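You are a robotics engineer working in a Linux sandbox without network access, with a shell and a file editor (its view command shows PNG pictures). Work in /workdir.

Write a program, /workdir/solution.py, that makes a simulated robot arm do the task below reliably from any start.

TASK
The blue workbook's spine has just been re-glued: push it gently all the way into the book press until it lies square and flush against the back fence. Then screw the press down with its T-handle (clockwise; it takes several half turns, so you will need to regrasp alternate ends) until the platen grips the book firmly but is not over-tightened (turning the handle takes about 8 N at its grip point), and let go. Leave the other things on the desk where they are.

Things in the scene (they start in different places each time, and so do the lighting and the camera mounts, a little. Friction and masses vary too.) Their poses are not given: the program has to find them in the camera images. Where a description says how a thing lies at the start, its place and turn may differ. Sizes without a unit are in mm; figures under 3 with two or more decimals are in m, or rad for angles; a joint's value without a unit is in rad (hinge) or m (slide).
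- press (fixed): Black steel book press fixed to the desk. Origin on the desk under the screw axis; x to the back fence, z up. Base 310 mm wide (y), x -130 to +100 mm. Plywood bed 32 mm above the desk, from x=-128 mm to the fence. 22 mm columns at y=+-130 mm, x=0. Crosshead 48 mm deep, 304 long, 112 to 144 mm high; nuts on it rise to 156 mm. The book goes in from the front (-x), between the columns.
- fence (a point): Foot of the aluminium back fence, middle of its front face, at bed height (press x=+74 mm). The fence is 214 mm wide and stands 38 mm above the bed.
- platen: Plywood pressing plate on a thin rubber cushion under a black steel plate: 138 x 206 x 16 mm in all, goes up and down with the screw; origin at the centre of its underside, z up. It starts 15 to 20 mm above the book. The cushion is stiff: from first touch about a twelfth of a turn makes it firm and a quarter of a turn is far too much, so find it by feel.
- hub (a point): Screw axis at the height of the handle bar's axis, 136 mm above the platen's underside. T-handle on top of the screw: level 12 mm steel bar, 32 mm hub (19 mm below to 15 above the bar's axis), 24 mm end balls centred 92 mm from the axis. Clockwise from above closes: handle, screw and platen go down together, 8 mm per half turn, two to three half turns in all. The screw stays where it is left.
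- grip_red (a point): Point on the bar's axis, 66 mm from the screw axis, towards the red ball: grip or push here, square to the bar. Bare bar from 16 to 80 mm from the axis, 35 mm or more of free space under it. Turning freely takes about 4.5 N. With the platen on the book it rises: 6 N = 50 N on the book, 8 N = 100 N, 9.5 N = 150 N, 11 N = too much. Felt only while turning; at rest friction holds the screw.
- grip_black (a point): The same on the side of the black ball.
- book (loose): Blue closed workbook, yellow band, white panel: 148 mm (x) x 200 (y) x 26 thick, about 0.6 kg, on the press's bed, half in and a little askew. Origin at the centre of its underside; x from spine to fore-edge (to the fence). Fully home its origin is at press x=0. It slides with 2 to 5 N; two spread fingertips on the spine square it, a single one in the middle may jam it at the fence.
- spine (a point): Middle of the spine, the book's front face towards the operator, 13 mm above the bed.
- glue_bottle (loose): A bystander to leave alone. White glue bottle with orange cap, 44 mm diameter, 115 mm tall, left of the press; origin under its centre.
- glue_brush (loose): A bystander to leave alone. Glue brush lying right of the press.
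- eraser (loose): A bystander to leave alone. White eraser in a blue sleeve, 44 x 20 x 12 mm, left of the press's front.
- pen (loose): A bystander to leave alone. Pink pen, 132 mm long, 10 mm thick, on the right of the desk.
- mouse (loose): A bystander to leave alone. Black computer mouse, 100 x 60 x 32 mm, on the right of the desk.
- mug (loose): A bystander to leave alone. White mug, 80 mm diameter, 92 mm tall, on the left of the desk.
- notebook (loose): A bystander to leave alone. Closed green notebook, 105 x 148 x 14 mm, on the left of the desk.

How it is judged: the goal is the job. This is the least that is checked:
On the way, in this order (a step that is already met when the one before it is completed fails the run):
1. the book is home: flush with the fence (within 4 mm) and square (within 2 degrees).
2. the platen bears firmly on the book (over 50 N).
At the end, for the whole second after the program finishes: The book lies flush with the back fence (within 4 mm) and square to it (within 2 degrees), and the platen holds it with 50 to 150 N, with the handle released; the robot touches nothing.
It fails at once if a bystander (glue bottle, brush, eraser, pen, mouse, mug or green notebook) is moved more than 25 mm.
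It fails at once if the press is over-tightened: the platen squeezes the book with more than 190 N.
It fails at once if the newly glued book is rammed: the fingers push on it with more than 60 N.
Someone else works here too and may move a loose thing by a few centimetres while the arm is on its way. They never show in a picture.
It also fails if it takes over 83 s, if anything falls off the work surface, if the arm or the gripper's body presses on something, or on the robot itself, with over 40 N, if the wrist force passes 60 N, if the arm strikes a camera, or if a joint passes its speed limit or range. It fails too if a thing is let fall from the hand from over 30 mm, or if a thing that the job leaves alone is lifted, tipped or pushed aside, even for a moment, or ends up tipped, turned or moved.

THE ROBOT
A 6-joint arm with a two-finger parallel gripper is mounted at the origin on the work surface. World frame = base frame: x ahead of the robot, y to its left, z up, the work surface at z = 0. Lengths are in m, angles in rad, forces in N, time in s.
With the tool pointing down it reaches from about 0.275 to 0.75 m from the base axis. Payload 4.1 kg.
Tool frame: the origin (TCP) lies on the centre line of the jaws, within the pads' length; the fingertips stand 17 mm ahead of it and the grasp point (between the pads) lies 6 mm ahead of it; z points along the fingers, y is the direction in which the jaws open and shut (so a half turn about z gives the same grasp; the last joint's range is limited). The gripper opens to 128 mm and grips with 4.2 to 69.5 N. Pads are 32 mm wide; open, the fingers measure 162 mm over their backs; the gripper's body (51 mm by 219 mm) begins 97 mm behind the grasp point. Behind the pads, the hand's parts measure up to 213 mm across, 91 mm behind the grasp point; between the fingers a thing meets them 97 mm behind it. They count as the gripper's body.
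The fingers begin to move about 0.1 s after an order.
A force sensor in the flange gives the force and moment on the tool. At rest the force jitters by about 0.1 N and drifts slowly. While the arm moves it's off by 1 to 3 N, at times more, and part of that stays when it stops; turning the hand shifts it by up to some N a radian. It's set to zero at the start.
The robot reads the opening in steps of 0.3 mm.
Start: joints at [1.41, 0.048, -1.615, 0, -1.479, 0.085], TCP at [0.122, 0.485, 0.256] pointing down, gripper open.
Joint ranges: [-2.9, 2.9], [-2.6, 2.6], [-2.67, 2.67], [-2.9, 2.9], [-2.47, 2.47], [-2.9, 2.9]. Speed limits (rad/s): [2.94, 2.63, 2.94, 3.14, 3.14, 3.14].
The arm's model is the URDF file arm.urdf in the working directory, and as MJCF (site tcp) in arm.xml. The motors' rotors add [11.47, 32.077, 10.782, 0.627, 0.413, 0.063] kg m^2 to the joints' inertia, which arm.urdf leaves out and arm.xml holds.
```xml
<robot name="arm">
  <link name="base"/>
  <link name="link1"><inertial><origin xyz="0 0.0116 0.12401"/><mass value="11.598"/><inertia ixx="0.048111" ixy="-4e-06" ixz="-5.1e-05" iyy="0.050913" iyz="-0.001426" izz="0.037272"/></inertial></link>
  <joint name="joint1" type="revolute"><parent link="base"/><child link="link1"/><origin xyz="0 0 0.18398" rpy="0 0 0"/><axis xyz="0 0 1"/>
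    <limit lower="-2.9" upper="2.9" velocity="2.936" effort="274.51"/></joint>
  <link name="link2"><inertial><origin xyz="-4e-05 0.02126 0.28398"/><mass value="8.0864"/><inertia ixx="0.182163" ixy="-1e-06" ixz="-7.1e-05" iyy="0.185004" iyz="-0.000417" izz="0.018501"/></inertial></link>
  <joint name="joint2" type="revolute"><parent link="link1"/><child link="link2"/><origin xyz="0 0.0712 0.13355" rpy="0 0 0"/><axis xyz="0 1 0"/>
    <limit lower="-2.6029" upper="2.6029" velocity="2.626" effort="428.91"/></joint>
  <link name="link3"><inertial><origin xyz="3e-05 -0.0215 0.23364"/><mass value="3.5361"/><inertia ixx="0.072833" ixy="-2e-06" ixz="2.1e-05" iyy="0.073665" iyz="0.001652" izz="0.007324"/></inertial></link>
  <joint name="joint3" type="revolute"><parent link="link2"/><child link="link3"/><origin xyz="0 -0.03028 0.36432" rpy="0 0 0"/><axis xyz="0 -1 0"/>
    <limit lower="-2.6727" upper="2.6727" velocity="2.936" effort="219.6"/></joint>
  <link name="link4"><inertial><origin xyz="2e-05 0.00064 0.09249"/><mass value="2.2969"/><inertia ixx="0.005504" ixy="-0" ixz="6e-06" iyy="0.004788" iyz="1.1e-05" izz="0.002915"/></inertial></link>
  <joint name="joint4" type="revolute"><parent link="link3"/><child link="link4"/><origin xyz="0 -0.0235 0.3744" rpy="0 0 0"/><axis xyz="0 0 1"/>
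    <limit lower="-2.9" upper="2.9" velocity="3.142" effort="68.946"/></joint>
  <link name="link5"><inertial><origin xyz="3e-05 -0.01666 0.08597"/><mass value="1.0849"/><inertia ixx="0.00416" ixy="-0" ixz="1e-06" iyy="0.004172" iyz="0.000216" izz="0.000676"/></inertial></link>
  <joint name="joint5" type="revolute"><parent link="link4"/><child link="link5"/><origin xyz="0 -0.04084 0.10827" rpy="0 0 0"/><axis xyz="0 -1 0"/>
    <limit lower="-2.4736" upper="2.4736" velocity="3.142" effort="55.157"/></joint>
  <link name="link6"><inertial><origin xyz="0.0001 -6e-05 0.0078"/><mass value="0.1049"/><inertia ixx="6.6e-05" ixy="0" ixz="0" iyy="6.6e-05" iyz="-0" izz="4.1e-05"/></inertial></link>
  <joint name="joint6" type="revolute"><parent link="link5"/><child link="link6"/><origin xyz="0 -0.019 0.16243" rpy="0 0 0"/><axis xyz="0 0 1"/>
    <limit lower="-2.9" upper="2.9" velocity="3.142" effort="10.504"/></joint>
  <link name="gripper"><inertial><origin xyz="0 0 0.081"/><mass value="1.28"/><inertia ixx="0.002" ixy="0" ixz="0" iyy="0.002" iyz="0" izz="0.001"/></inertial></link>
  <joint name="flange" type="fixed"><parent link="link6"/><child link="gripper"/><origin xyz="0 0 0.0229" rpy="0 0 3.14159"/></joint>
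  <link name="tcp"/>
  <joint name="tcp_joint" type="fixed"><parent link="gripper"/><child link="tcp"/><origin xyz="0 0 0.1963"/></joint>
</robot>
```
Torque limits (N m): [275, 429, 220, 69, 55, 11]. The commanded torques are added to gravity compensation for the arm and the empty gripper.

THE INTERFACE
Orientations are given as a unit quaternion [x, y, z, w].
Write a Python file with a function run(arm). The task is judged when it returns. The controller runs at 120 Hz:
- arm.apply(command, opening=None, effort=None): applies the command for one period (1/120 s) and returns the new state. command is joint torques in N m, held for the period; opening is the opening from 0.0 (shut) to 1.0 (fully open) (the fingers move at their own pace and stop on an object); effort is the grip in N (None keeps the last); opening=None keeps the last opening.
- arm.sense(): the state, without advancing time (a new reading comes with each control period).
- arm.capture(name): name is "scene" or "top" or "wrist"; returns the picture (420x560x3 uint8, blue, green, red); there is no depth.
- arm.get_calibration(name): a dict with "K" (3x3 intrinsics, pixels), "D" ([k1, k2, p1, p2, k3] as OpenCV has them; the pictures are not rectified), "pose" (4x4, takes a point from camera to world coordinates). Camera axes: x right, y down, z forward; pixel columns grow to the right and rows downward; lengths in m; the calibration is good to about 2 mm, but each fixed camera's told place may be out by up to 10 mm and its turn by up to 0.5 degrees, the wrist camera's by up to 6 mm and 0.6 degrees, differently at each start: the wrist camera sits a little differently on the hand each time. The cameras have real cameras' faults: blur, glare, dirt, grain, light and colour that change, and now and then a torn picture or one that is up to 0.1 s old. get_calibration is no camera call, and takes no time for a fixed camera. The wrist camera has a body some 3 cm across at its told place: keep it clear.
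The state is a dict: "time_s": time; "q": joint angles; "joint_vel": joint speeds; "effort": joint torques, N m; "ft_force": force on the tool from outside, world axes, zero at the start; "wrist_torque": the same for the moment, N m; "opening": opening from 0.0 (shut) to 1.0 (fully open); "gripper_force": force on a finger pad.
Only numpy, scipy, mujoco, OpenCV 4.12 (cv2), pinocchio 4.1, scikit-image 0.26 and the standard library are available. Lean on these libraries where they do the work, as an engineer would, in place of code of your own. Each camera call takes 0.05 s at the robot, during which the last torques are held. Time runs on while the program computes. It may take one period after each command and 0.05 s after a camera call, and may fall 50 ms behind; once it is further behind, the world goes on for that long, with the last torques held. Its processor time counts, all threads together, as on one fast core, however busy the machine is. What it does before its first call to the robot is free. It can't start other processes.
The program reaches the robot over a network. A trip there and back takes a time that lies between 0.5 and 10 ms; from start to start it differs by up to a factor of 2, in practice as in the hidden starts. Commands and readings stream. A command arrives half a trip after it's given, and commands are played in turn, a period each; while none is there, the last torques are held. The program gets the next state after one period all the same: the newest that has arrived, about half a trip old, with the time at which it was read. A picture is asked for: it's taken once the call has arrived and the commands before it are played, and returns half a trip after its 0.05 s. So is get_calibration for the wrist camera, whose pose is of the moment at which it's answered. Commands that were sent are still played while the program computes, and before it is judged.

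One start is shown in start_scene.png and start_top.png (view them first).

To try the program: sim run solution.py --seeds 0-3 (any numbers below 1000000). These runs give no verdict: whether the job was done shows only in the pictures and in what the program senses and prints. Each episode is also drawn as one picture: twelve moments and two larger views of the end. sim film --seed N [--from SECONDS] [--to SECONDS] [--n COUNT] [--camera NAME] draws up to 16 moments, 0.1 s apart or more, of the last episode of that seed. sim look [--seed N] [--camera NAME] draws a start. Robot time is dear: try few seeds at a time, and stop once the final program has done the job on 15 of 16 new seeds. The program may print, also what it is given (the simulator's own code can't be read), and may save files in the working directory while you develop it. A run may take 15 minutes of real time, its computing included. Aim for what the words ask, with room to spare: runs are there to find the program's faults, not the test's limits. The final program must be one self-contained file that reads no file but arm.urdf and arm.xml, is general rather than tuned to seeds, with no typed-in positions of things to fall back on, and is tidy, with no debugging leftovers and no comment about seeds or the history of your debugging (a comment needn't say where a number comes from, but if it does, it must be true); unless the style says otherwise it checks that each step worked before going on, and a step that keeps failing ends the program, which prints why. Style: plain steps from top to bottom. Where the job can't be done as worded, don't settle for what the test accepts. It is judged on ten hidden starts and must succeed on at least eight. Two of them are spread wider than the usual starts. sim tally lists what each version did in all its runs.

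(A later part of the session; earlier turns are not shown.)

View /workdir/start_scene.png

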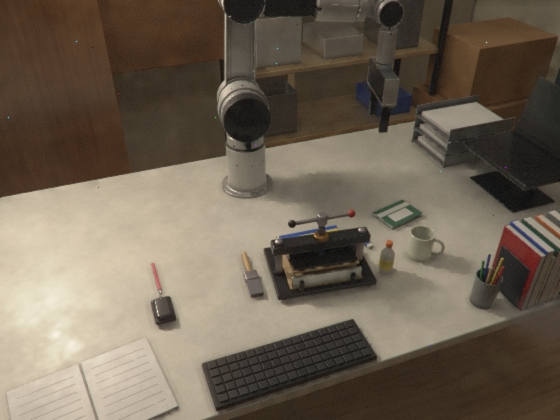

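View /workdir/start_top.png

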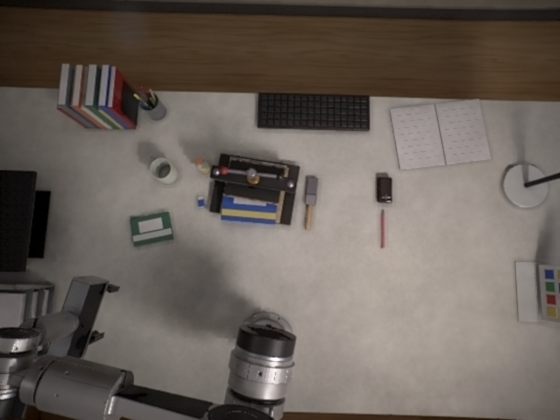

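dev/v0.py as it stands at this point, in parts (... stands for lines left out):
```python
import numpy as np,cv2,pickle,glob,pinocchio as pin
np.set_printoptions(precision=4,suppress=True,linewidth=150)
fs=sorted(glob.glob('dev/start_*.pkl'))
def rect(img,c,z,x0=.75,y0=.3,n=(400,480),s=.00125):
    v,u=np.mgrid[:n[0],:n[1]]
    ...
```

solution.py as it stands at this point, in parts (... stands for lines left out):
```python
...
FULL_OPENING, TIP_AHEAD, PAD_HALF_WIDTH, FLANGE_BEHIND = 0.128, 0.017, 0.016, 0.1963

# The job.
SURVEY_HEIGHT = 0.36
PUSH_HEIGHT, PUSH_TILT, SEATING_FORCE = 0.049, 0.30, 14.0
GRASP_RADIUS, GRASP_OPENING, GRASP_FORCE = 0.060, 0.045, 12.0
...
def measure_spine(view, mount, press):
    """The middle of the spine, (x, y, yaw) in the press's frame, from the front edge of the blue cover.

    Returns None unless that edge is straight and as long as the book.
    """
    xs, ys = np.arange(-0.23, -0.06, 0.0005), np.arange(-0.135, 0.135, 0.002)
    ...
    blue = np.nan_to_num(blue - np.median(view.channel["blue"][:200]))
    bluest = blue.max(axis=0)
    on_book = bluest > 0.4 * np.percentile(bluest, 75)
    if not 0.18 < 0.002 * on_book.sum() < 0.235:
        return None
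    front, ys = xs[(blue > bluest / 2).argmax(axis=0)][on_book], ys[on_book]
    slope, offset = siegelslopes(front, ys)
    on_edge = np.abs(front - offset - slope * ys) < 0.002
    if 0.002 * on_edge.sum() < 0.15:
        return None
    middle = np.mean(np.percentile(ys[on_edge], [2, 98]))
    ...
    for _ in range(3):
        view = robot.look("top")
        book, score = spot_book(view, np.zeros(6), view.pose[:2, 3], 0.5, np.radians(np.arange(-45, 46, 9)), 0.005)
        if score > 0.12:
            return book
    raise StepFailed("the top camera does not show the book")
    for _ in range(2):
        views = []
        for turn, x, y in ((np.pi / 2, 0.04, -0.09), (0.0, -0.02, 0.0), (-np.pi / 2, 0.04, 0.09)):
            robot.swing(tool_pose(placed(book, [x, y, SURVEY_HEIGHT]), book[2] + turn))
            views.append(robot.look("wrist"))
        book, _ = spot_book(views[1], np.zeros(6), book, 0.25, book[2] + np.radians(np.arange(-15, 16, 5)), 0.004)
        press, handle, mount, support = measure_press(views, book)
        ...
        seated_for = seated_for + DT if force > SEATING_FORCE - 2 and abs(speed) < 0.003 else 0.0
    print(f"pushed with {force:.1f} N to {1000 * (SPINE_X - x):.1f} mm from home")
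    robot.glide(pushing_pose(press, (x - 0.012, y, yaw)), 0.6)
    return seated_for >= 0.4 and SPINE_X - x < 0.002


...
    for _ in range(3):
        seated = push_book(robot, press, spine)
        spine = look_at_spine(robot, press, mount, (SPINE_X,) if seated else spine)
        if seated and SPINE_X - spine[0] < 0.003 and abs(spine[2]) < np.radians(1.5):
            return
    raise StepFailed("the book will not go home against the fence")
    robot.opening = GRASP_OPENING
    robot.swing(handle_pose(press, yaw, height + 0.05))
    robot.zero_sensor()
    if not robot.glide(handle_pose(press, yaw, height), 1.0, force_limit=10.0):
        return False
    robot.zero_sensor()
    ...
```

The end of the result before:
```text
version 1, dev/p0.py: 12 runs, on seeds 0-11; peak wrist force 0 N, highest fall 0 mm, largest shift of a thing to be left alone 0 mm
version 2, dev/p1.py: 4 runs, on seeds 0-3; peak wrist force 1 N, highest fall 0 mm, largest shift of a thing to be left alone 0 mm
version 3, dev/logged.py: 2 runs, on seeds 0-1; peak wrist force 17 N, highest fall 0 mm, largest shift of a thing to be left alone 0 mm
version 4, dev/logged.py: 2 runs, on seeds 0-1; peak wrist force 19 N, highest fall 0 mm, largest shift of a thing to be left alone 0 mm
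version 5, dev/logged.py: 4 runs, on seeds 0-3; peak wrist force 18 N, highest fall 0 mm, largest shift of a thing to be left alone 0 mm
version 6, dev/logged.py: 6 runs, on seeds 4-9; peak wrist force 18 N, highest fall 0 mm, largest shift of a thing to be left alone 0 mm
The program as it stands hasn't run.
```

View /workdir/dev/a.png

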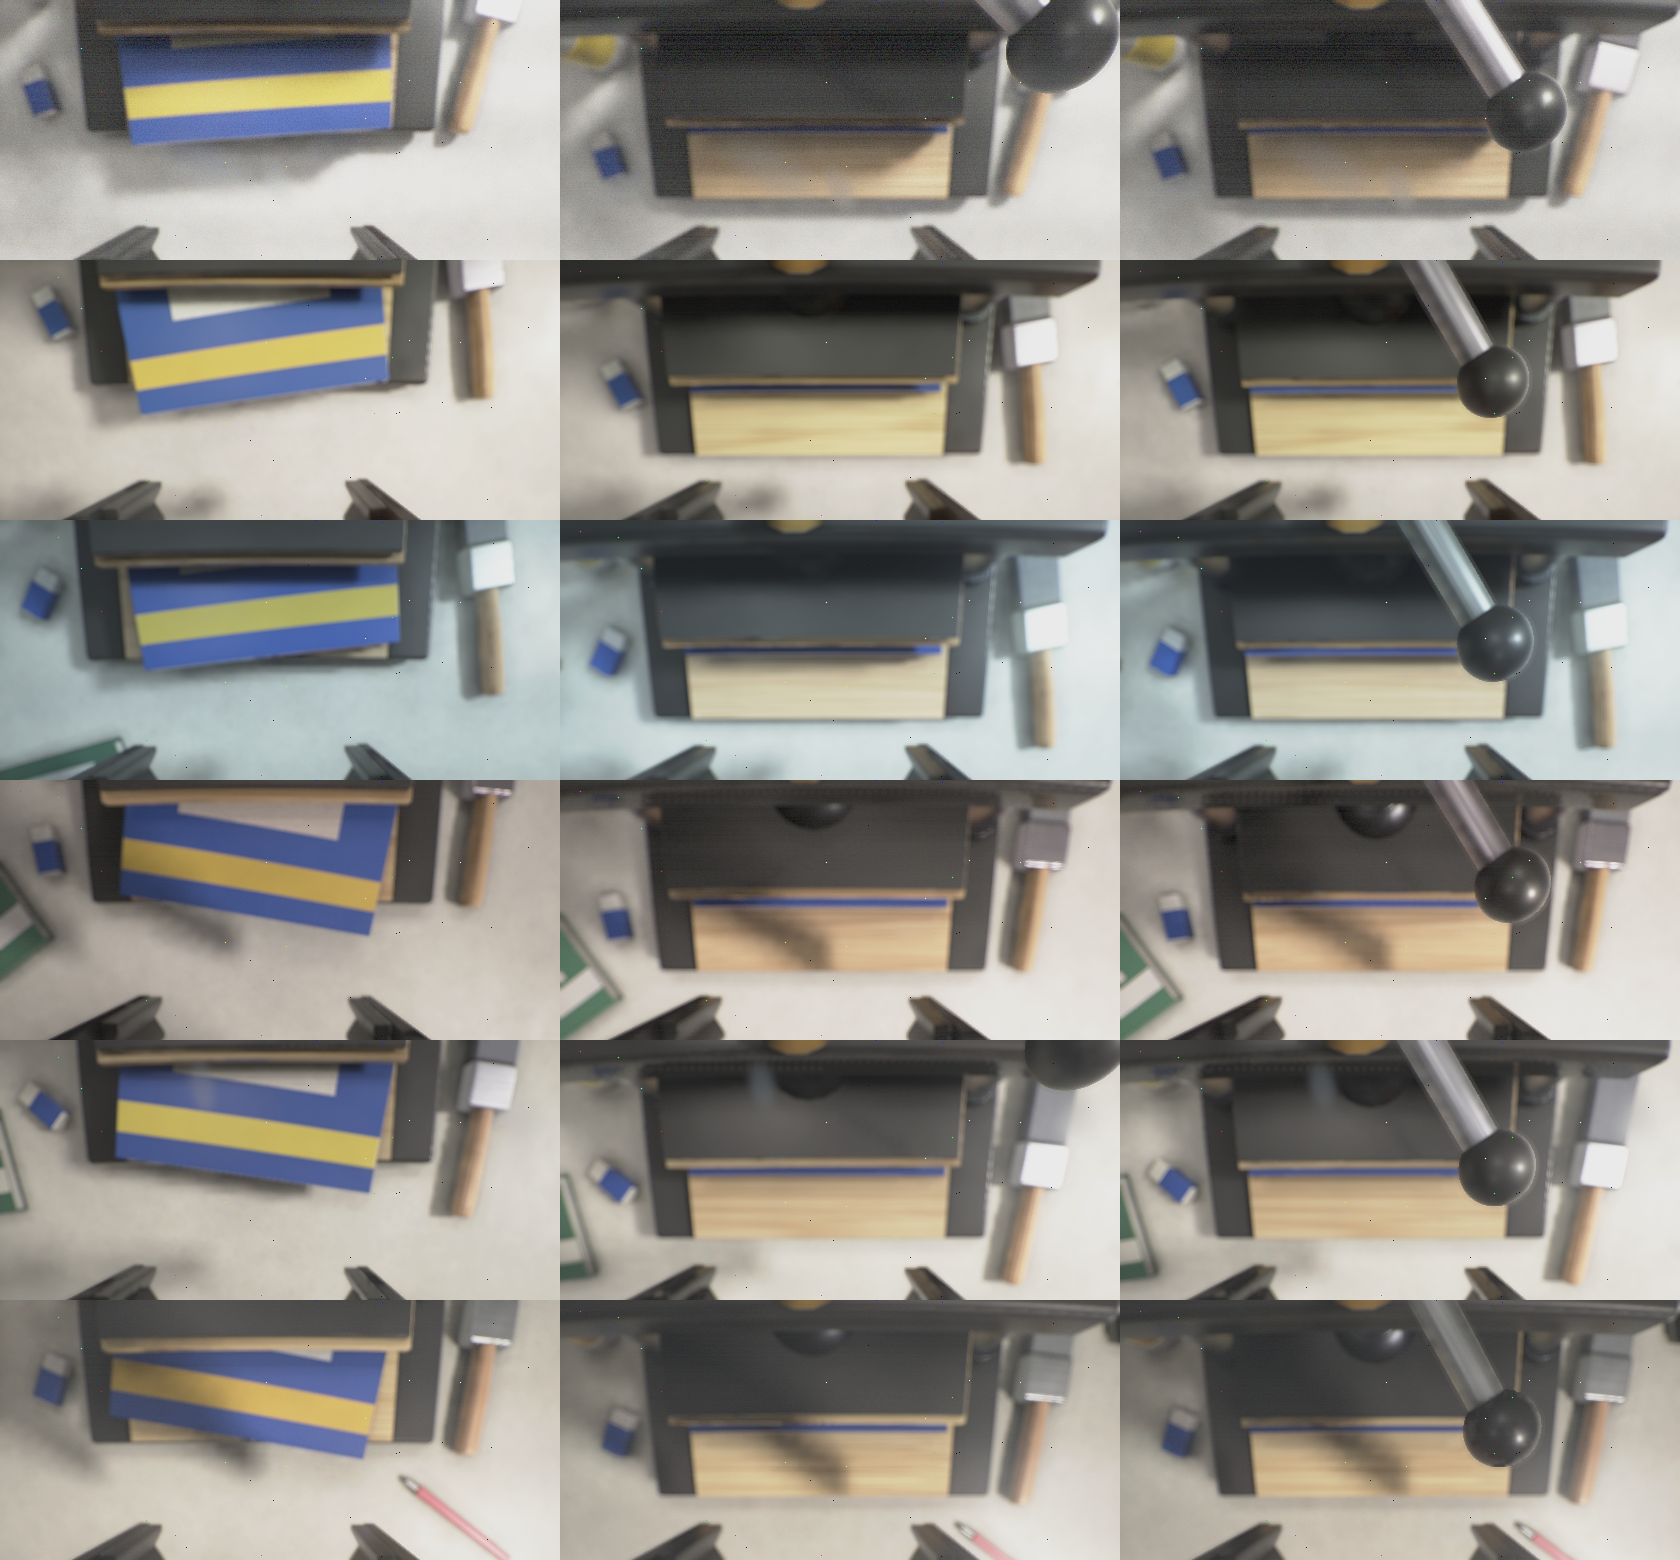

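```bash
cd /workdir; python3 - <<'E'
s=open('solution.py').read()
def rep(a,b):
    global s
    assert s.count(a)==1,a
    s=s.replace(a,b)
rep("straight and as long as the book.","straight and shows over most of the book's length.")
rep("if not 0.18 < 0.002 * on_book.sum() < 0.235:","if 0.002 * on_book.sum() < 0.12:")
rep("if 0.002 * on_edge.sum() < 0.15:","if not 0.12 < 0.002 * on_edge.sum() < 0.235:")
rep("SPINE_X - x < 0.002","SPINE_X - x < 0.0015")
rep("SPINE_X - spine[0] < 0.003","SPINE_X - spine[0] < 0.002")
rep("""            robot.swing(tool_pose(placed(book, [x, y, SURVEY_HEIGHT]), book[2] + turn))
""","""            position = placed(book, [x, y, SURVEY_HEIGHT])
            position[:2] *= min(1.0, SURVEY_REACH / np.hypot(*position[:2]))
            robot.swing(tool_pose(position, book[2] + turn))
""")
rep("SURVEY_HEIGHT = 0.36","SURVEY_HEIGHT, SURVEY_REACH = 0.36, 0.68")
rep("handle_pose(press, yaw, height), 1.0, force_limit","handle_pose(press, yaw, height), 1.3, force_limit")
open('solution.py','w').write(s)
E
cat > dev/v8.py <<'E'
import pickle,sys,glob
sys.path.insert(0,'.')
from solution import *
np.set_printoptions(precision=4,suppress=True)
Z=np.zeros(6);Y=np.radians(np.arange(-45,46,9))
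for f in sorted(glob.glob('dev/start_*')):
    v=View(*pickle.load(open(f,'rb'))['top'],False);b,s=spot_book(v,Z,v.pose[:2,3],.5,Y,.005)
    c=v.project(placed(b,[-.045,0,.058]),Z);cv2.ellipse(v.channel['blue'],(int(c[0]),int(c[1])),(40,22),-np.degrees(b[2]),0,360,float(np.median(v.channel['blue'])),-1)
    print(b,s,spot_book(v,Z,v.pose[:2,3],.5,Y,.005))
for f in sorted(glob.glob('dev/r_*')):
    log,p,X=pickle.load(open(f,'rb'));V=[View(np.median(x[1],0),x[2],True) for x in p]
    b=np.r_[placed(X['press'],[-.06,0,0])[:2],X['press'][2]];pr,h,m,sup=measure_press(V[1:4],b)
    print([None if r is None else (r-[SPINE_X,0,0]).round(4) for r in (measure_spine(v,m,pr) for v in V[4:7])])
E
python3 dev/v8.py
cat solution.py - > dev/faults.py <<'E'

_l=look_at_spine;_n=[0]
def look_at_spine(*a):
    r=_l(*a);_n[0]+=1
    return r+[.03,0,0] if _n[0]==1 else r
_sd=screw_down
def screw_down(robot,press,mount,handle):
    print('t',robot.state['time_s']);_sd(robot,press,mount,handle+[.42,0])
E
sim run dev/faults.py --seeds 10-11
```

```text
[0.5277 0.0589 0.3142] 0.7517349 (array([-0.1655,  0.4565, -0.1571]), np.float32(0.061717376))
[ 0.5827  0.0443 -0.3142] 0.70111084 (array([-0.1523,  0.4643, -0.3142]), np.float32(0.039271086))
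[ 0.5352 -0.0129 -0.3142] 0.2785089 (array([0.4323, 0.4388, 0.4712]), np.float32(0.077035025))
[ 0.567  -0.0349  0.1571] 0.6509259 (array([0.4024, 0.4593, 0.4712]), np.float32(0.09397419))
[ 0.5264 -0.0471 -0.1571] 0.5974033 (array([0.3828, 0.4336, 0.6283]), np.float32(0.10711515))
[ 0.4598  0.1598 -0.3142] 0.86381763 (array([0.4469, 0.4214, 0.4712]), np.float32(0.12121293))
[0.5659 0.1725 0.    ] 0.6121229 (array([0.4009, 0.4225, 0.    ]), np.float32(0.08181435))
[ 0.5325 -0.0154  0.    ] 0.68714005 (array([ 0.4335, -0.3993, -0.7854]), np.float32(0.058337137))
[ 0.4851 -0.1707  0.    ] 0.5996903 (array([0.4451, 0.4643, 0.    ]), np.float32(0.09737438))
[0.509  0.0943 0.    ] 0.8282709 (array([0.4134, 0.4268, 0.1571]), np.float32(0.087941155))
[ 0.5487 -0.0519 -0.1571] 0.74614644 (array([ 0.4369,  0.4258, -0.3142]), np.float32(0.061335616))
[ 0.4964 -0.003  -0.1571] 0.53107905 (array([ 0.5396, -0.1553, -0.3142]), np.float32(0.05664657))
[array([-0.0608, -0.002 ,  0.0624]), array([ 0.002,  0.001, -0.   ]), array([ 0.001,  0.008, -0.   ])]
[array([-0.0675, -0.006 ,  0.1316]), array([ 0.002,  0.001, -0.   ]), array([ 0.0005,  0.019 , -0.    ])]
[array([-0.0533, -0.014 ,  0.1067]), array([ 0.002,  0.001, -0.   ]), array([0.   , 0.019, 0.   ])]
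[array([-0.0661,  0.011 , -0.1616]), array([ 0.0015, -0.001 ,  0.    ]), array([ 0.001,  0.01 , -0.   ])]
[array([-0.0673,  0.01  , -0.1358]), array([0.001, 0.   , 0.   ]), array([ 0.0005,  0.017 , -0.    ])]
[array([-0.0508,  0.016 , -0.168 ]), array([ 0.0015,  0.002 , -0.    ]), array([ 0.001,  0.018, -0.   ])]
seed 10: ran (68.72 s, 0.77 s of it while the program computed)
  peaks (forces smoothed over 0.04 s; joint_speed as a share of its limit): {'wrist_N': 27.7, 'joint_speed': 0.66}
  printed:
    press at [ 0.6179 -0.0791 -0.1945], handle [1.3511 0.2078], mount [ 0.0036 -0.0027 -0.0061 -0.0005  0.0033  0.0023], edge support [0.94 0.65 0.99]
    spine 76.2 mm from home, 5.0 mm to the left, -1.6 degrees askew
    the fingers met something on the way down
    spine 76.2 mm from home, 4.0 mm to the left, -1.3 degrees askew
    pushed with 14.3 N to -1.9 mm from home
    spine -1.5 mm from home, -15.0 mm to the left, -0.0 degrees askew
    t 26.425
    missed the bar: looking at the handle again
    turned 175 degrees: 5.1 N on the way, 4.8 N at the end
    turned 355 degrees: 5.2 N on the way, 5.0 N at the end
    turned 416 degrees: 4.8 N on the way, 8.3 N at the end
    done: the book is home and the press is firm
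seed 11: ran (69.86 s, 0.62 s of it while the program computed)
  peaks (forces smoothed over 0.04 s; joint_speed as a share of its limit): {'wrist_N': 31.64, 'joint_speed': 0.66}
  printed:
    press at [ 0.5539 -0.0073 -0.2715], handle [1.7967 0.2107], mount [-0.0013 -0.0045 -0.0057 -0.0002 -0.0094  0.0049], edge support [0.81 0.58 1.  ]
    spine 50.1 mm from home, -19.0 mm to the left, 9.1 degrees askew
    the fingers met something on the way down
    spine 50.1 mm from home, -18.0 mm to the left, 9.2 degrees askew
    pushed with 13.4 N to -0.7 mm from home
    spine -0.9 mm from home, 1.0 mm to the left, -0.3 degrees askew
    t 24.5917
    missed the bar: looking at the handle again
    turned 193 degrees: 5.1 N on the way, 4.8 N at the end
    turned 373 degrees: 5.0 N on the way, 4.7 N at the end
    turned 444 degrees: 4.8 N on the way, 8.2 N at the end
    done: the book is home and the press is firm
seed 10 drawn, picture: /workdir/pics/film_32_10.png
seed 11 drawn, picture: /workdir/pics/film_32_11.png
2 run
```

View /workdir/pics/film_32_10.png

```bash
cd /workdir; sed -i 's/if score > 0.12:/if score > 0.15:/' solution.py; sim film --seed 10 --from 14 --to 27 --n 12 --camera wrist; cat solution.py
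```

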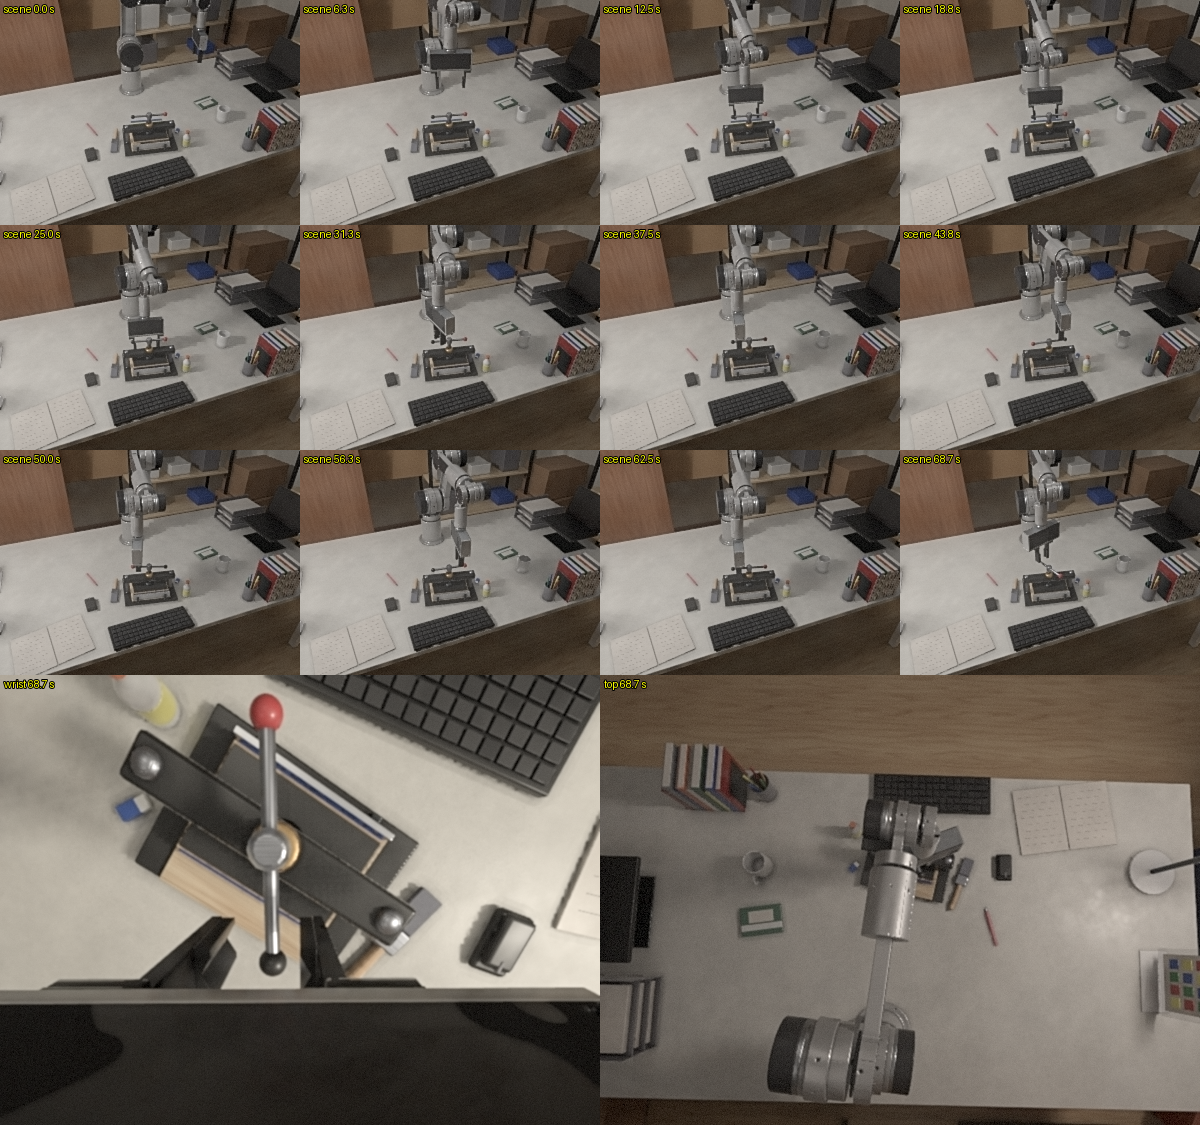

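```text
picture: /workdir/pics/part_0_10.png
"""Push the re-glued book home in the book press, then screw the press down by feel."""
from collections import namedtuple

import cv2
import numpy as np
import pinocchio as pin
from scipy.ndimage import map_coordinates
from scipy.optimize import least_squares
from scipy.stats import siegelslopes

# The press and the book, in metres, in their own frames.
BASE_FRONT, BASE_BACK, BASE_HALF_WIDTH, BASE_TOP = -0.130, 0.100, 0.155, 0.020
HEAD_HALF_DEPTH, HEAD_HALF_LENGTH = 0.0225, 0.150  # as the rounded crosshead appears from above
HEAD_BOTTOM, HEAD_TOP = 0.112, 0.144
BED_TOP, BOOK_TOP = 0.032, 0.058
SPINE_X, BOOK_HALF_WIDTH = -0.074, 0.100
BAND_NEAR, BAND_FAR = -0.059, -0.037
BALL_ARM, BALL_RADIUS = 0.092, 0.012
HUB_AT_TOUCH = BOOK_TOP + 0.136
START_GAP, LEAST_GAP = 0.0175, 0.015
SCREW_LEAD = 0.008 / np.pi  # m per rad
GRIP_POINT = 0.066  # the radius at which the handle's forces are quoted

# The robot.
DT = 1 / 120
ROTOR_INERTIA = [11.47, 32.077, 10.782, 0.627, 0.413, 0.063]
BANDWIDTH = 25.0  # rad/s
FULL_OPENING, TIP_AHEAD, PAD_HALF_WIDTH, FLANGE_BEHIND = 0.128, 0.017, 0.016, 0.1963

# The job.
SURVEY_HEIGHT, SURVEY_REACH = 0.36, 0.68
PUSH_HEIGHT, PUSH_TILT, SEATING_FORCE = 0.049, 0.30, 14.0
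GRASP_RADIUS, GRASP_OPENING, GRASP_FORCE = 0.060, 0.045, 12.0
FREE_FORCE, FIRM_RISE = 4.5, 3.1  # N at the grip point: turning freely, and the rise to a firm grip
FIRM_RANGE = (6.8, 9.2)  # N at the grip point


class StepFailed(Exception):
    """A step of the job did not work; the message says why."""


# ---------------------------------------------------------------- geometry

def placed(place, points):
    """World coordinates of points given in the level frame place = (x, y, yaw)."""
    return np.asarray(points) @ pin.utils.rotate("z", place[2]).T + [place[0], place[1], 0.0]


def relative(frame, place):
    """place = (x, y, yaw) as seen from another such frame."""
    x, y, _ = pin.utils.rotate("z", -frame[2]) @ [place[0] - frame[0], place[1] - frame[1], 0.0]
    return np.array([x, y, wrapped(place[2] - frame[2])])


def wrapped(angle):
    return (angle + np.pi) % (2 * np.pi) - np.pi


# ------------------------------------------------------------------ vision

class View:
    """An undistorted picture, split into channels that changes of light affect little."""

    def __init__(self, picture, calibration, on_wrist):
        self.K, self.pose, self.on_wrist = np.array(calibration["K"]), np.array(calibration["pose"]), on_wrist
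        picture = cv2.undistort(picture, self.K, np.array(calibration["D"])).astype(np.float32)
        blue, green, red = cv2.split(cv2.GaussianBlur(picture, (0, 0), 0.8))
        total = blue + green + red + 60
        self.channel = {"dark": -total / np.percentile(total, 80),
                        "blue": 3 * (blue - red) / total,
                        "red": 3 * (red - green) / total}

    def camera(self, mount):
        """The camera's pose, corrected by mount = (shift, rotation vector) in its own axes."""
        return self.pose @ pin.SE3(pin.exp3(mount[3:]), mount[:3]).homogeneous

    def project(self, points, mount):
        camera = self.camera(mount)
        rays = (points - camera[:3, 3]) @ camera[:3, :3] @ self.K.T
        return rays[..., :2] / rays[..., 2:]

    def sample(self, channel, pixels):
        """Channel values at the pixels; NaN outside the picture and where the hand is in the way."""
        u, v = pixels[..., 0], pixels[..., 1]
        values = map_coordinates(self.channel[channel], [v, u], order=1, cval=np.nan)
        if self.on_wrist:
            values[(v > 285) | ((v > 212) & (np.abs(u - 255) > 65))] = np.nan
        return values


def grid(xs, ys, z):
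    x, y = np.meshgrid(xs, ys, indexing="ij")
    return np.stack([x, y, np.full_like(x, z)], axis=-1)


def spot_book(view, mount, centre, half_size, yaws, cell):
    """Rough place of the book: the best match of its blue, yellow, blue stripes."""
    steps = np.arange(-half_size, half_size, cell)
    plane = grid(centre[0] + steps, centre[1] + steps, BOOK_TOP)
    blue = view.sample("blue", view.project(plane, mount))
    blue = np.nan_to_num(blue - np.nanmedian(blue))
    blue[np.linalg.norm(plane[..., :2], axis=-1) > 0.8] = 0
    span = cell * np.arange(-int(0.11 / cell), int(0.11 / cell) + 1)
    band = (BAND_NEAR + BAND_FAR) / 2
    best_score, best = -np.inf, None
    for yaw in yaws:
        x, y, _ = np.moveaxis(placed((0, 0, -yaw), grid(span, span, 0)), -1, 0)
        means = []
        for near, far in ((SPINE_X, BAND_NEAR), (BAND_NEAR, BAND_FAR), (BAND_FAR, BAND_FAR + 0.012)):
            stripe = (x + band > near) & (x + band < far) & (np.abs(y) < BOOK_HALF_WIDTH)
            means.append(cv2.filter2D(blue, -1, np.float32(stripe / stripe.sum())))
        score = np.minimum(means[0], means[2]) - means[1] + (means[0] + means[2]) / 2
        if score.max() > best_score:
            middle = plane[np.unravel_index(score.argmax(), score.shape)]
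            best_score, best = score.max(), np.r_[placed((*middle[:2], yaw), [-band, 0, 0])[:2], yaw]
    return best, best_score


# Points on an outline, the outward direction at each, and the channel that is higher inside.
Outline = namedtuple("Outline", "points outward channel")


def box_outline(place, eye, sides, bottom, top, channel):
    """Outline of an upright box seen from eye. A side is (start, end, outward) in the box's frame."""
    points, outwards = [], []
    for start, end, outward in sides:
        count = max(3, int(np.linalg.norm(np.subtract(end, start)) / 0.005))
        side = placed(place, np.linspace([*start, 0], [*end, 0], count))
        outward = placed((0, 0, place[2]), [*outward, 0])
        side[:, 2] = bottom if (eye - side[0]) @ outward > 0 else top
        points.append(side)
        outwards.append(np.tile(outward, (count, 1)))
    return Outline(np.vstack(points), np.vstack(outwards), channel)


def press_outlines(press, eye):
    """The parts of the black base and crosshead that stand out against the desk."""
    base, head = [], []
    for s in (-1, 1):
        y = s * BASE_HALF_WIDTH
        base += [((BASE_FRONT + 0.005, y), (-0.055, y), (0, s)),
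                 ((0.055, y), (BASE_BACK - 0.005, y), (0, s)),
                 ((BASE_FRONT, s * 0.122), (BASE_FRONT, s * 0.150), (-1, 0)),
                 ((BASE_BACK, s * 0.122), (BASE_BACK, s * 0.150), (1, 0))]
        head += [((-0.018, s * HEAD_HALF_LENGTH), (0.018, s * HEAD_HALF_LENGTH), (0, s))]
        head += [((t * HEAD_HALF_DEPTH, s * 0.127), (t * HEAD_HALF_DEPTH, s * 0.147), (t, 0)) for t in (-1, 1)]
    return [box_outline(press, eye, base, 0.0, BASE_TOP, "dark"),
            box_outline(press, eye, head, HEAD_BOTTOM, HEAD_TOP, "dark")]


def ball_centre(press, handle):
    angle, height = handle
    return np.array([press[0] + BALL_ARM * np.cos(angle), press[1] + BALL_ARM * np.sin(angle), height])


def ball_outline(press, handle, eye):
    centre = ball_centre(press, handle)
    sight = (centre - eye) / np.linalg.norm(centre - eye)
    across = np.cross(sight, [np.cos(handle[0]), np.sin(handle[0]), 0])
    across /= np.linalg.norm(across)
    turn = np.linspace(-2.3, 2.3, 24)[:, None]
    outward = np.cos(turn) * np.cross(across, sight) + np.sin(turn) * across
    return Outline(centre + BALL_RADIUS * outward, outward, "red")


def spot_press(view, mount, book):
    """Rough place of the press: the best outline contrast among the places that could hold the book."""
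    shifts = placed((0, 0, book[2]), grid(np.arange(0.0, 0.125, 0.005), np.arange(-0.045, 0.046, 0.005), 0))
    shifts = shifts.reshape(-1, 1, 3)
    best_score, best = -np.inf, None
    for yaw in book[2] + np.radians(np.arange(-20, 21, 2.5)):
        outlines = press_outlines((book[0], book[1], yaw), np.array([book[0], book[1], 1.0]))
        points = np.vstack([o.points for o in outlines]) + shifts
        outward = 0.005 * np.vstack([o.outward for o in outlines])
        inside, outside = (view.sample("dark", view.project(points + s * outward, mount)) for s in (-1, 1))
        score = np.clip(np.nan_to_num(inside - outside), -0.3, 0.3).mean(axis=1)
        if score.max() > best_score:
            best_score, best = score.max(), np.r_[book[:2] + shifts[score.argmax(), 0, :2], yaw]
    return best


def spot_handle(view, mount, press, height):
    """Rough (angle, height) of the handle: the reddest place on the red ball's circle."""
    handles = [(angle, height) for angle in np.radians(np.arange(-180, 180, 2))]
    patch = grid(*[np.linspace(-0.009, 0.009, 5)] * 2, 0).reshape(-1, 3)
    points = np.array([ball_centre(press, handle) + patch for handle in handles])
    redness = np.nan_to_num(view.sample("red", view.project(points, mount))).mean(axis=1)
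    return np.array(handles[redness.argmax()])


def find_edges(view, mount, outline, reach):
    """Search reach pixels either way across an outline. Returns (found, pixels, normals)."""
    pixels = view.project(outline.points, mount)
    normals = view.project(outline.points + 0.001 * outline.outward, mount) - pixels
    normals /= np.linalg.norm(normals, axis=1, keepdims=True)
    offsets = np.arange(-reach, reach + 0.1, 0.25)
    inside, outside = (view.sample(outline.channel, pixels[:, None] + (offsets + s)[:, None] * normals[:, None])
                       for s in (-1, 1))
    fall = np.nan_to_num(inside - outside)
    peak, strength = fall.argmax(axis=1), fall.max(axis=1)
    found = (strength > max(0.03, 0.35 * np.percentile(strength, 80))) & (peak > 0) & (peak < len(offsets) - 1)
    found &= np.isfinite(inside - outside).all(axis=1)
    return found, pixels + offsets[peak, None] * normals, normals


def fit_outlines(views, model, guess, spread, reaches):
    """Adjust the parameters until model(parameters, view) -> (mount, outlines) lies on the pictures' edges.

    spread says how far each parameter may be from its guess. Returns the parameters and, for each
    outline, the share of its points that lie on an edge, averaged over the views.
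    """
    def misses(parameters):
        rows = []
        for view, view_edges in zip(views, edges):
            mount, outlines = model(parameters, view)
            rows.append([np.where(found, ((view.project(o.points, mount) - pixels) * normals).sum(axis=1), np.nan)
                         for o, (found, pixels, normals) in zip(outlines, view_edges)])
        return rows

    def residuals(scaled):
        return np.nan_to_num(np.concatenate([m for row in misses(guess + scaled * spread) for m in row] + [scaled]))

    scaled = np.zeros(len(guess))
    for reach in reaches:
        edges = []
        for view in views:
            mount, outlines = model(guess + scaled * spread, view)
            edges.append([find_edges(view, mount, outline, reach) for outline in outlines])
        scaled = least_squares(residuals, scaled, loss="soft_l1", f_scale=0.5, max_nfev=6).x
    parameters = guess + scaled * spread
    return parameters, np.mean([[np.mean(np.abs(m) < 1.5) for m in row] for row in misses(parameters)], axis=0)


def measure_press(views, book):
    """The press's place, the handle's (angle, height) and the wrist camera's mounting error."""
    def model(parameters, view):
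        press, handle, mount = np.split(parameters, [3, 5])
        eye = view.pose[:3, 3]
        return mount, press_outlines(press, eye) + [ball_outline(press, handle, eye)]

    press = spot_press(views[1], np.zeros(6), book)
    handle = spot_handle(views[1], np.zeros(6), press, HUB_AT_TOUCH + START_GAP)
    spread = np.array([0.02, 0.02, 0.1, 0.2, 0.002] + [0.004] * 3 + [0.007] * 3)
    parameters, support = fit_outlines(views, model, np.r_[press, handle, np.zeros(6)], spread, (12, 8, 4, 3))
    return (*np.split(parameters, [3, 5]), support)


def measure_spine(view, mount, press):
    """The middle of the spine, (x, y, yaw) in the press's frame, from the front edge of the blue cover.

    Returns None unless that edge is straight and shows over most of the book's length.
    """
    xs, ys = np.arange(-0.23, -0.06, 0.0005), np.arange(-0.135, 0.135, 0.002)
    blue = view.sample("blue", view.project(placed(press, grid(xs, ys, BOOK_TOP)), mount))
    blue = np.nan_to_num(blue - np.median(view.channel["blue"][:200]))
    bluest = blue.max(axis=0)
    on_book = bluest > 0.4 * np.percentile(bluest, 75)
    if 0.002 * on_book.sum() < 0.12:
        return None
    front, ys = xs[(blue > bluest / 2).argmax(axis=0)][on_book], ys[on_book]
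    slope, offset = siegelslopes(front, ys)
    on_edge = np.abs(front - offset - slope * ys) < 0.002
    if not 0.12 < 0.002 * on_edge.sum() < 0.235:
        return None
    middle = np.mean(np.percentile(ys[on_edge], [2, 98]))
    return np.array([offset + slope * middle, middle, -np.arctan(slope)])


# ------------------------------------------------------------------ motion

def tool_pose(position, yaw, tilt=0.0):
    """Fingers down, the camera's side towards yaw, and the fingertips swung that way by tilt."""
    return pin.SE3(pin.rpy.rpyToMatrix(np.pi, -tilt, yaw), np.array(position, float))


def smooth_steps(duration):
    """Minimum-jerk progress from 0 to 1, one value for each control period."""
    u = np.linspace(0, 1, int(duration / DT) + 1)[1:]
    return 10 * u**3 - 15 * u**4 + 6 * u**5


class Robot:
    """Computed-torque position control, with the gripper, the cameras and the wrist sensor."""

    def __init__(self, arm):
        self.model = pin.buildModelFromUrdf("arm.urdf")
        self.model.armature[:] = ROTOR_INERTIA
        self.model.gravity.linear[:] = 0
        self.data, self.tcp = self.model.createData(), self.model.getFrameId("tcp")
        self.arm, self.state = arm, arm.sense()
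        self.q, self.speed, self.integral = np.array(self.state["q"]), np.zeros(6), np.zeros(6)
        self.opening, self.effort = FULL_OPENING, 40.0
        self.wrench = np.zeros(6)
        self.zeros, self.zero_model = [], np.zeros((3, 6))

    def pose(self, q=None):
        """The tool's pose at q, by default the measured one."""
        pin.framesForwardKinematics(self.model, self.data, np.array(self.state["q"] if q is None else q))
        return self.data.oMf[self.tcp].copy()

    def solve(self, target, guess=None):
        """The joint angles near guess, by default the present ones, that put the tool at target."""
        q = np.array(self.q if guess is None else guess)
        for _ in range(50):
            error = pin.log6(self.pose(q).actInv(target)).vector
            if np.abs(error).max() < 1e-7:
                if np.all(np.abs(q) < self.model.upperPositionLimit - 0.03):
                    return q
                break
            change = np.linalg.solve(pin.computeFrameJacobian(self.model, self.data, q, self.tcp), error)
            q += change * min(1.0, 0.3 / np.abs(change).max())
        raise StepFailed(f"the arm cannot reach {target.translation.round(3)}")

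    def heading(self):
        """(1, cos, sin) of the hand's yaw: the wrist sensor's zero is linear in these."""
        return np.r_[1.0, self.pose().rotation[:2, 0]]

    def send(self, torque):
        self.state = self.arm.apply(torque, self.opening / FULL_OPENING, self.effort)
        reading = np.r_[self.state["ft_force"], self.state["wrist_torque"]]
        self.wrench += 0.3 * (reading - self.heading() @ self.zero_model - self.wrench)

    def step(self, q):
        """One control period towards the joint angles q."""
        speed = (q - self.q) / DT
        acceleration = np.clip((speed - self.speed) / DT, -8, 8)
        error = self.q - self.state["q"]
        self.integral += 4 * error * DT
        acceleration += BANDWIDTH**2 * (error + self.integral) + 1.6 * BANDWIDTH * (self.speed - self.state["joint_vel"])
        self.q, self.speed = q, speed
        self.send(pin.rnea(self.model, self.data, np.array(self.state["q"]), speed, acceleration).copy())

    def hold(self, duration):
        for _ in range(int(duration / DT)):
            self.step(self.q)

    def swing(self, target):
        """Move to target in joint space, well within the joints' speed limits."""
        bearing = np.arctan2(target.translation[1], target.translation[0])
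        yaw = np.arctan2(target.rotation[1, 0], target.rotation[0, 0])
        start, change = self.q, self.solve(target, [bearing, *self.q[1:5], wrapped(bearing - yaw)]) - self.q
        for progress in smooth_steps(max(0.8, np.max(np.abs(change) / [0.7, 0.6, 0.7, 0.9, 0.9, 1.1]))):
            self.step(start + progress * change)

    def follow(self, path, duration, force_limit=np.inf):
        """Track path(progress). Stops and returns False if the wrist force passes the limit."""
        for progress in smooth_steps(duration):
            self.step(self.solve(path(progress)))
            if np.linalg.norm(self.wrench[:3]) > force_limit:
                return False
        return True

    def glide(self, target, duration, force_limit=np.inf):
        start = self.pose(self.q)
        return self.follow(lambda progress: pin.SE3.Interpolate(start, target, progress), duration, force_limit)

    def rise(self, height, duration):
        target = self.pose(self.q)
        target.translation[2] = height
        self.glide(target, duration)

    def zero_sensor(self):
        """Zero the wrist sensor at rest, and learn from all upright zeros how it shifts as the hand turns."""
        self.hold(0.1)
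        readings = []
        for _ in range(24):
            self.step(self.q)
            readings.append(np.r_[self.state["ft_force"], self.state["wrist_torque"]])
        zero = np.mean(readings, axis=0)
        if self.pose().rotation[2, 2] < -0.9999:
            self.zeros.append(np.r_[self.heading(), zero])
            headings, zeros = np.hsplit(np.array(self.zeros), [3])
            self.zero_model = np.linalg.lstsq(headings, zeros, rcond=0.05)[0]
        self.zero_model[0] += zero - self.heading() @ self.zero_model
        self.wrench = np.zeros(6)

    def look(self, camera):
        """The median of three pictures taken at rest. The arm is left on gravity compensation alone."""
        self.zero_sensor()
        self.integral[:] = 0
        self.send(np.zeros(6))
        picture = np.median([self.arm.capture(camera) for _ in range(3)], axis=0)
        return View(picture, self.arm.get_calibration(camera), camera == "wrist")


# ----------------------------------------------------------------- the job

def find_book(robot):
    """Rough place of the book, from the camera above the desk."""
    for _ in range(3):
        view = robot.look("top")
        book, score = spot_book(view, np.zeros(6), view.pose[:2, 3], 0.5, np.radians(np.arange(-45, 46, 9)), 0.005)
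        if score > 0.15:
            return book
    raise StepFailed("the top camera does not show the book")


def survey_press(robot, book):
    """Measure the press from three turns of the hand, which also shows up the camera's mounting error."""
    robot.rise(SURVEY_HEIGHT - 0.04, 0.6)
    for _ in range(2):
        views = []
        for turn, x, y in ((np.pi / 2, 0.04, -0.09), (0.0, -0.02, 0.0), (-np.pi / 2, 0.04, 0.09)):
            position = placed(book, [x, y, SURVEY_HEIGHT])
            position[:2] *= min(1.0, SURVEY_REACH / np.hypot(*position[:2]))
            robot.swing(tool_pose(position, book[2] + turn))
            views.append(robot.look("wrist"))
        book, _ = spot_book(views[1], np.zeros(6), book, 0.25, book[2] + np.radians(np.arange(-15, 16, 5)), 0.004)
        press, handle, mount, support = measure_press(views, book)
        print(f"press at {press.round(4)}, handle {handle.round(4)}, mount {mount.round(4)}, edge support {support.round(2)}")
        if support[0] > 0.4 and support[2] > 0.4:
            return press, handle, mount, book
    raise StepFailed("the press and its handle could not be made out")


def pushing_pose(press, spine, height=PUSH_HEIGHT):
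    """The tool pose that puts the fingertips' leading corners on spine = (x, y, yaw), in the press's frame.

    The hand leans back as it nears the press, to keep its body and camera clear of the handle.
    """
    tilt = np.clip(PUSH_TILT + 2.0 * (spine[0] - SPINE_X), 0.05, PUSH_TILT)
    corner = tool_pose(placed(press, [spine[0], spine[1], height]), press[2] + spine[2], tilt)
    return corner * pin.SE3(np.eye(3), np.array([-PAD_HALF_WIDTH, 0, -TIP_AHEAD]))


def look_at_spine(robot, press, mount, spine):
    """Put the camera over where the spine was last known to be, and measure it afresh."""
    for height in (0.115, 0.14, 0.17):
        position = placed(press, [min(spine[0], SPINE_X) - 0.076, 0, height])
        if robot.pose().translation[2] > 0.3:
            robot.swing(tool_pose([*position[:2], 0.29], press[2]))
        robot.glide(tool_pose(position, press[2]), 1.3)
        seen = measure_spine(robot.look("wrist"), mount, press)
        if seen is not None:
            print(f"spine {1000 * (SPINE_X - seen[0]):.1f} mm from home, {1000 * seen[1]:.1f} mm to the left, "
                  f"{np.degrees(seen[2]):.1f} degrees askew")
            return seen
    raise StepFailed("the book's spine could not be made out")


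def push_book(robot, press, spine):
    """Steer the book to the fence with two spread fingertips. Returns whether it seated at the right depth."""
    start = spine - [0.015, 0, 0]
    robot.glide(pushing_pose(press, start, 0.075), 0.8)
    robot.zero_sensor()
    if not robot.glide(pushing_pose(press, start), 1.2, force_limit=8.0):
        print("the fingers met something on the way down")
        robot.rise(0.10, 0.8)
        return False
    robot.zero_sensor()

    inward = placed((0, 0, press[2]), [1, 0, 0])
    steering = ([spine[0], max(spine[0] + 0.02, SPINE_X - 0.015)], [1, 0])
    x, speed, seated_for = start[0], 0.0, 0.0
    deadline = robot.state["time_s"] + 12
    while seated_for < 0.4 and x < SPINE_X + 0.005 and robot.state["time_s"] < deadline:
        force = -robot.wrench[:3] @ inward
        cruise = np.interp(x, [SPINE_X - 0.012, SPINE_X - 0.002], [0.022, 0.006])
        speed += 0.15 * (np.clip(0.0025 * (SEATING_FORCE - force), -0.01, cruise) - speed)
        x += speed * DT
        y, yaw = np.interp(x, *steering) * spine[1:]
        robot.step(robot.solve(pushing_pose(press, (x, y, yaw))))
        seated_for = seated_for + DT if force > SEATING_FORCE - 2 and abs(speed) < 0.003 else 0.0
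    print(f"pushed with {force:.1f} N to {1000 * (SPINE_X - x):.1f} mm from home")
    robot.glide(pushing_pose(press, (x - 0.012, y, yaw)), 0.6)
    return seated_for >= 0.4 and SPINE_X - x < 0.0015


def seat_book(robot, press, mount, book):
    """Push the book home, and confirm it both by touch and in a picture."""
    spine = look_at_spine(robot, press, mount, relative(press, book) + [SPINE_X, 0, 0])
    for _ in range(3):
        seated = push_book(robot, press, spine)
        spine = look_at_spine(robot, press, mount, (SPINE_X,) if seated else spine)
        if seated and SPINE_X - spine[0] < 0.002 and abs(spine[2]) < np.radians(1.5):
            return
    raise StepFailed("the book will not go home against the fence")


def handle_pose(press, yaw, height, radius=GRASP_RADIUS):
    """The tool on the end of the bar from which yaw points at the hub, jaws square to the bar."""
    return tool_pose(placed((press[0], press[1], yaw), [-radius, 0, height]), yaw)


def grasp_handle(robot, press, yaw, height):
    """From above the handle, come down on the bar and close on it. Returns whether the bar is held."""
    robot.opening = GRASP_OPENING
    robot.swing(handle_pose(press, yaw, height + 0.05))
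    robot.zero_sensor()
    if not robot.glide(handle_pose(press, yaw, height), 1.3, force_limit=10.0):
        return False
    robot.zero_sensor()
    robot.opening, robot.effort = 0.0, GRASP_FORCE
    robot.hold(0.8)
    return holds_bar(robot)


def holds_bar(robot):
    return 0.009 < robot.state["opening"] * FULL_OPENING < 0.017


def release_handle(robot):
    robot.opening = GRASP_OPENING
    robot.hold(0.5)
    robot.rise(robot.pose().translation[2] + 0.05, 0.7)


def handle_forces(robot, press):
    """The clockwise torque on the screw as a force at the grip point, and the outward force on the hand.

    Both come from the wrist's moments, which are far steadier than its force readings.
    """
    moment = robot.wrench[3:]
    force_x, force_y = -moment[1] / FLANGE_BEHIND, moment[0] / FLANGE_BEHIND
    x, y = robot.pose().translation[:2] - press[:2]
    return (x * force_y - y * force_x + moment[2]) / GRIP_POINT, (x * force_x + y * force_y) / np.hypot(x, y)


def turn_handle(robot, press, yaw, height, stroke, slow_after, firm_force):
    """Turn the held handle clockwise by stroke, or until it takes firm_force.

    Once the force has begun to rise the stroke is lengthened, so as to finish without letting go.
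    Returns the angle turned and the turning forces felt on the way.
    """
    angle, speed, radius, forces = 0.0, 0.0, GRASP_RADIUS, []
    while holds_bar(robot):
        turning, outward = handle_forces(robot, press)
        forces.append(turning)
        force = np.mean(forces[-8:])
        rising = force > firm_force - FIRM_RISE + 1.0
        left = stroke - angle + (0.7 if rising else 0.0)
        if force > firm_force or left < 0.005:
            break
        cruise = 0.25 if rising else np.interp(angle, [slow_after - 0.5, slow_after], [0.9, 0.35])
        speed += np.clip(min(cruise, np.sqrt(3.0 * left)) - speed, -4.0 * DT, 2.0 * DT)
        angle += speed * DT
        radius = np.clip(radius + 0.001 * outward * DT, GRASP_RADIUS - 0.005, GRASP_RADIUS + 0.005)
        robot.step(robot.solve(handle_pose(press, yaw - angle, height - SCREW_LEAD * angle, radius)))
    return angle, forces


def screw_down(robot, press, mount, handle):
    """Turn the handle along the robot's side of the press, regrasping, until the platen grips firmly."""
    bearing = np.arctan2(press[1], press[0])
    direction, turned, misses, free_force = handle[0], 0.0, 0, None
    robot.rise(handle[1] + 0.06, 1.1)
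    while turned < 3.2 * np.pi:
        height = handle[1] - SCREW_LEAD * turned
        yaw = bearing + (direction - bearing + 0.6) % np.pi - 0.6
        if not grasp_handle(robot, press, yaw, height):
            release_handle(robot)
            misses += 1
            if misses == 3:
                raise StepFailed("the handle's bar could not be grasped")
            print("missed the bar: looking at the handle again")
            robot.swing(tool_pose(placed(press, [-0.066, 0, SURVEY_HEIGHT]), press[2]))
            direction = spot_handle(robot.look("wrist"), mount, press, height)[0]
            continue

        firm_force = np.clip((free_force or FREE_FORCE) + FIRM_RISE, 7.6, 8.3)
        angle, forces = turn_handle(robot, press, yaw, height, yaw - bearing + np.pi / 2,
                                    LEAST_GAP / SCREW_LEAD - 0.3 - turned, firm_force)
        direction, turned = yaw - angle, turned + angle
        if free_force is None and angle > 0.8:
            free_force = np.median(forces)

        # What the sensor still reads with the hand free is its error in the last reading.
        release_handle(robot)
        robot.hold(0.2)
        last_force = np.mean(forces[-8:]) - handle_forces(robot, press)[0]
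        robot.zero_sensor()
        print(f"turned {np.degrees(turned):.0f} degrees: {np.median(forces):.1f} N on the way, {last_force:.1f} N at the end")
        if last_force > FIRM_RANGE[0]:
            if turned < 0.6 * LEAST_GAP / SCREW_LEAD:
                raise StepFailed("the handle binds long before the platen can have reached the book")
            if last_force > FIRM_RANGE[1]:
                raise StepFailed("the press came out tighter than wanted")
            return
        if angle < 0.02:
            raise StepFailed("the handle does not turn")
    raise StepFailed("the platen never met the book")


def run(arm):
    cv2.setNumThreads(1)
    robot = Robot(arm)
    try:
        book = find_book(robot)
        press, handle, mount, book = survey_press(robot, book)
        seat_book(robot, press, mount, book)
        screw_down(robot, press, mount, handle)
        print("done: the book is home and the press is firm")
    except StepFailed as reason:
        print(f"stopped: {reason}")
    robot.hold(0.3)
    robot.send(np.zeros(6))
```

View /workdir/pics/part_0_10.png

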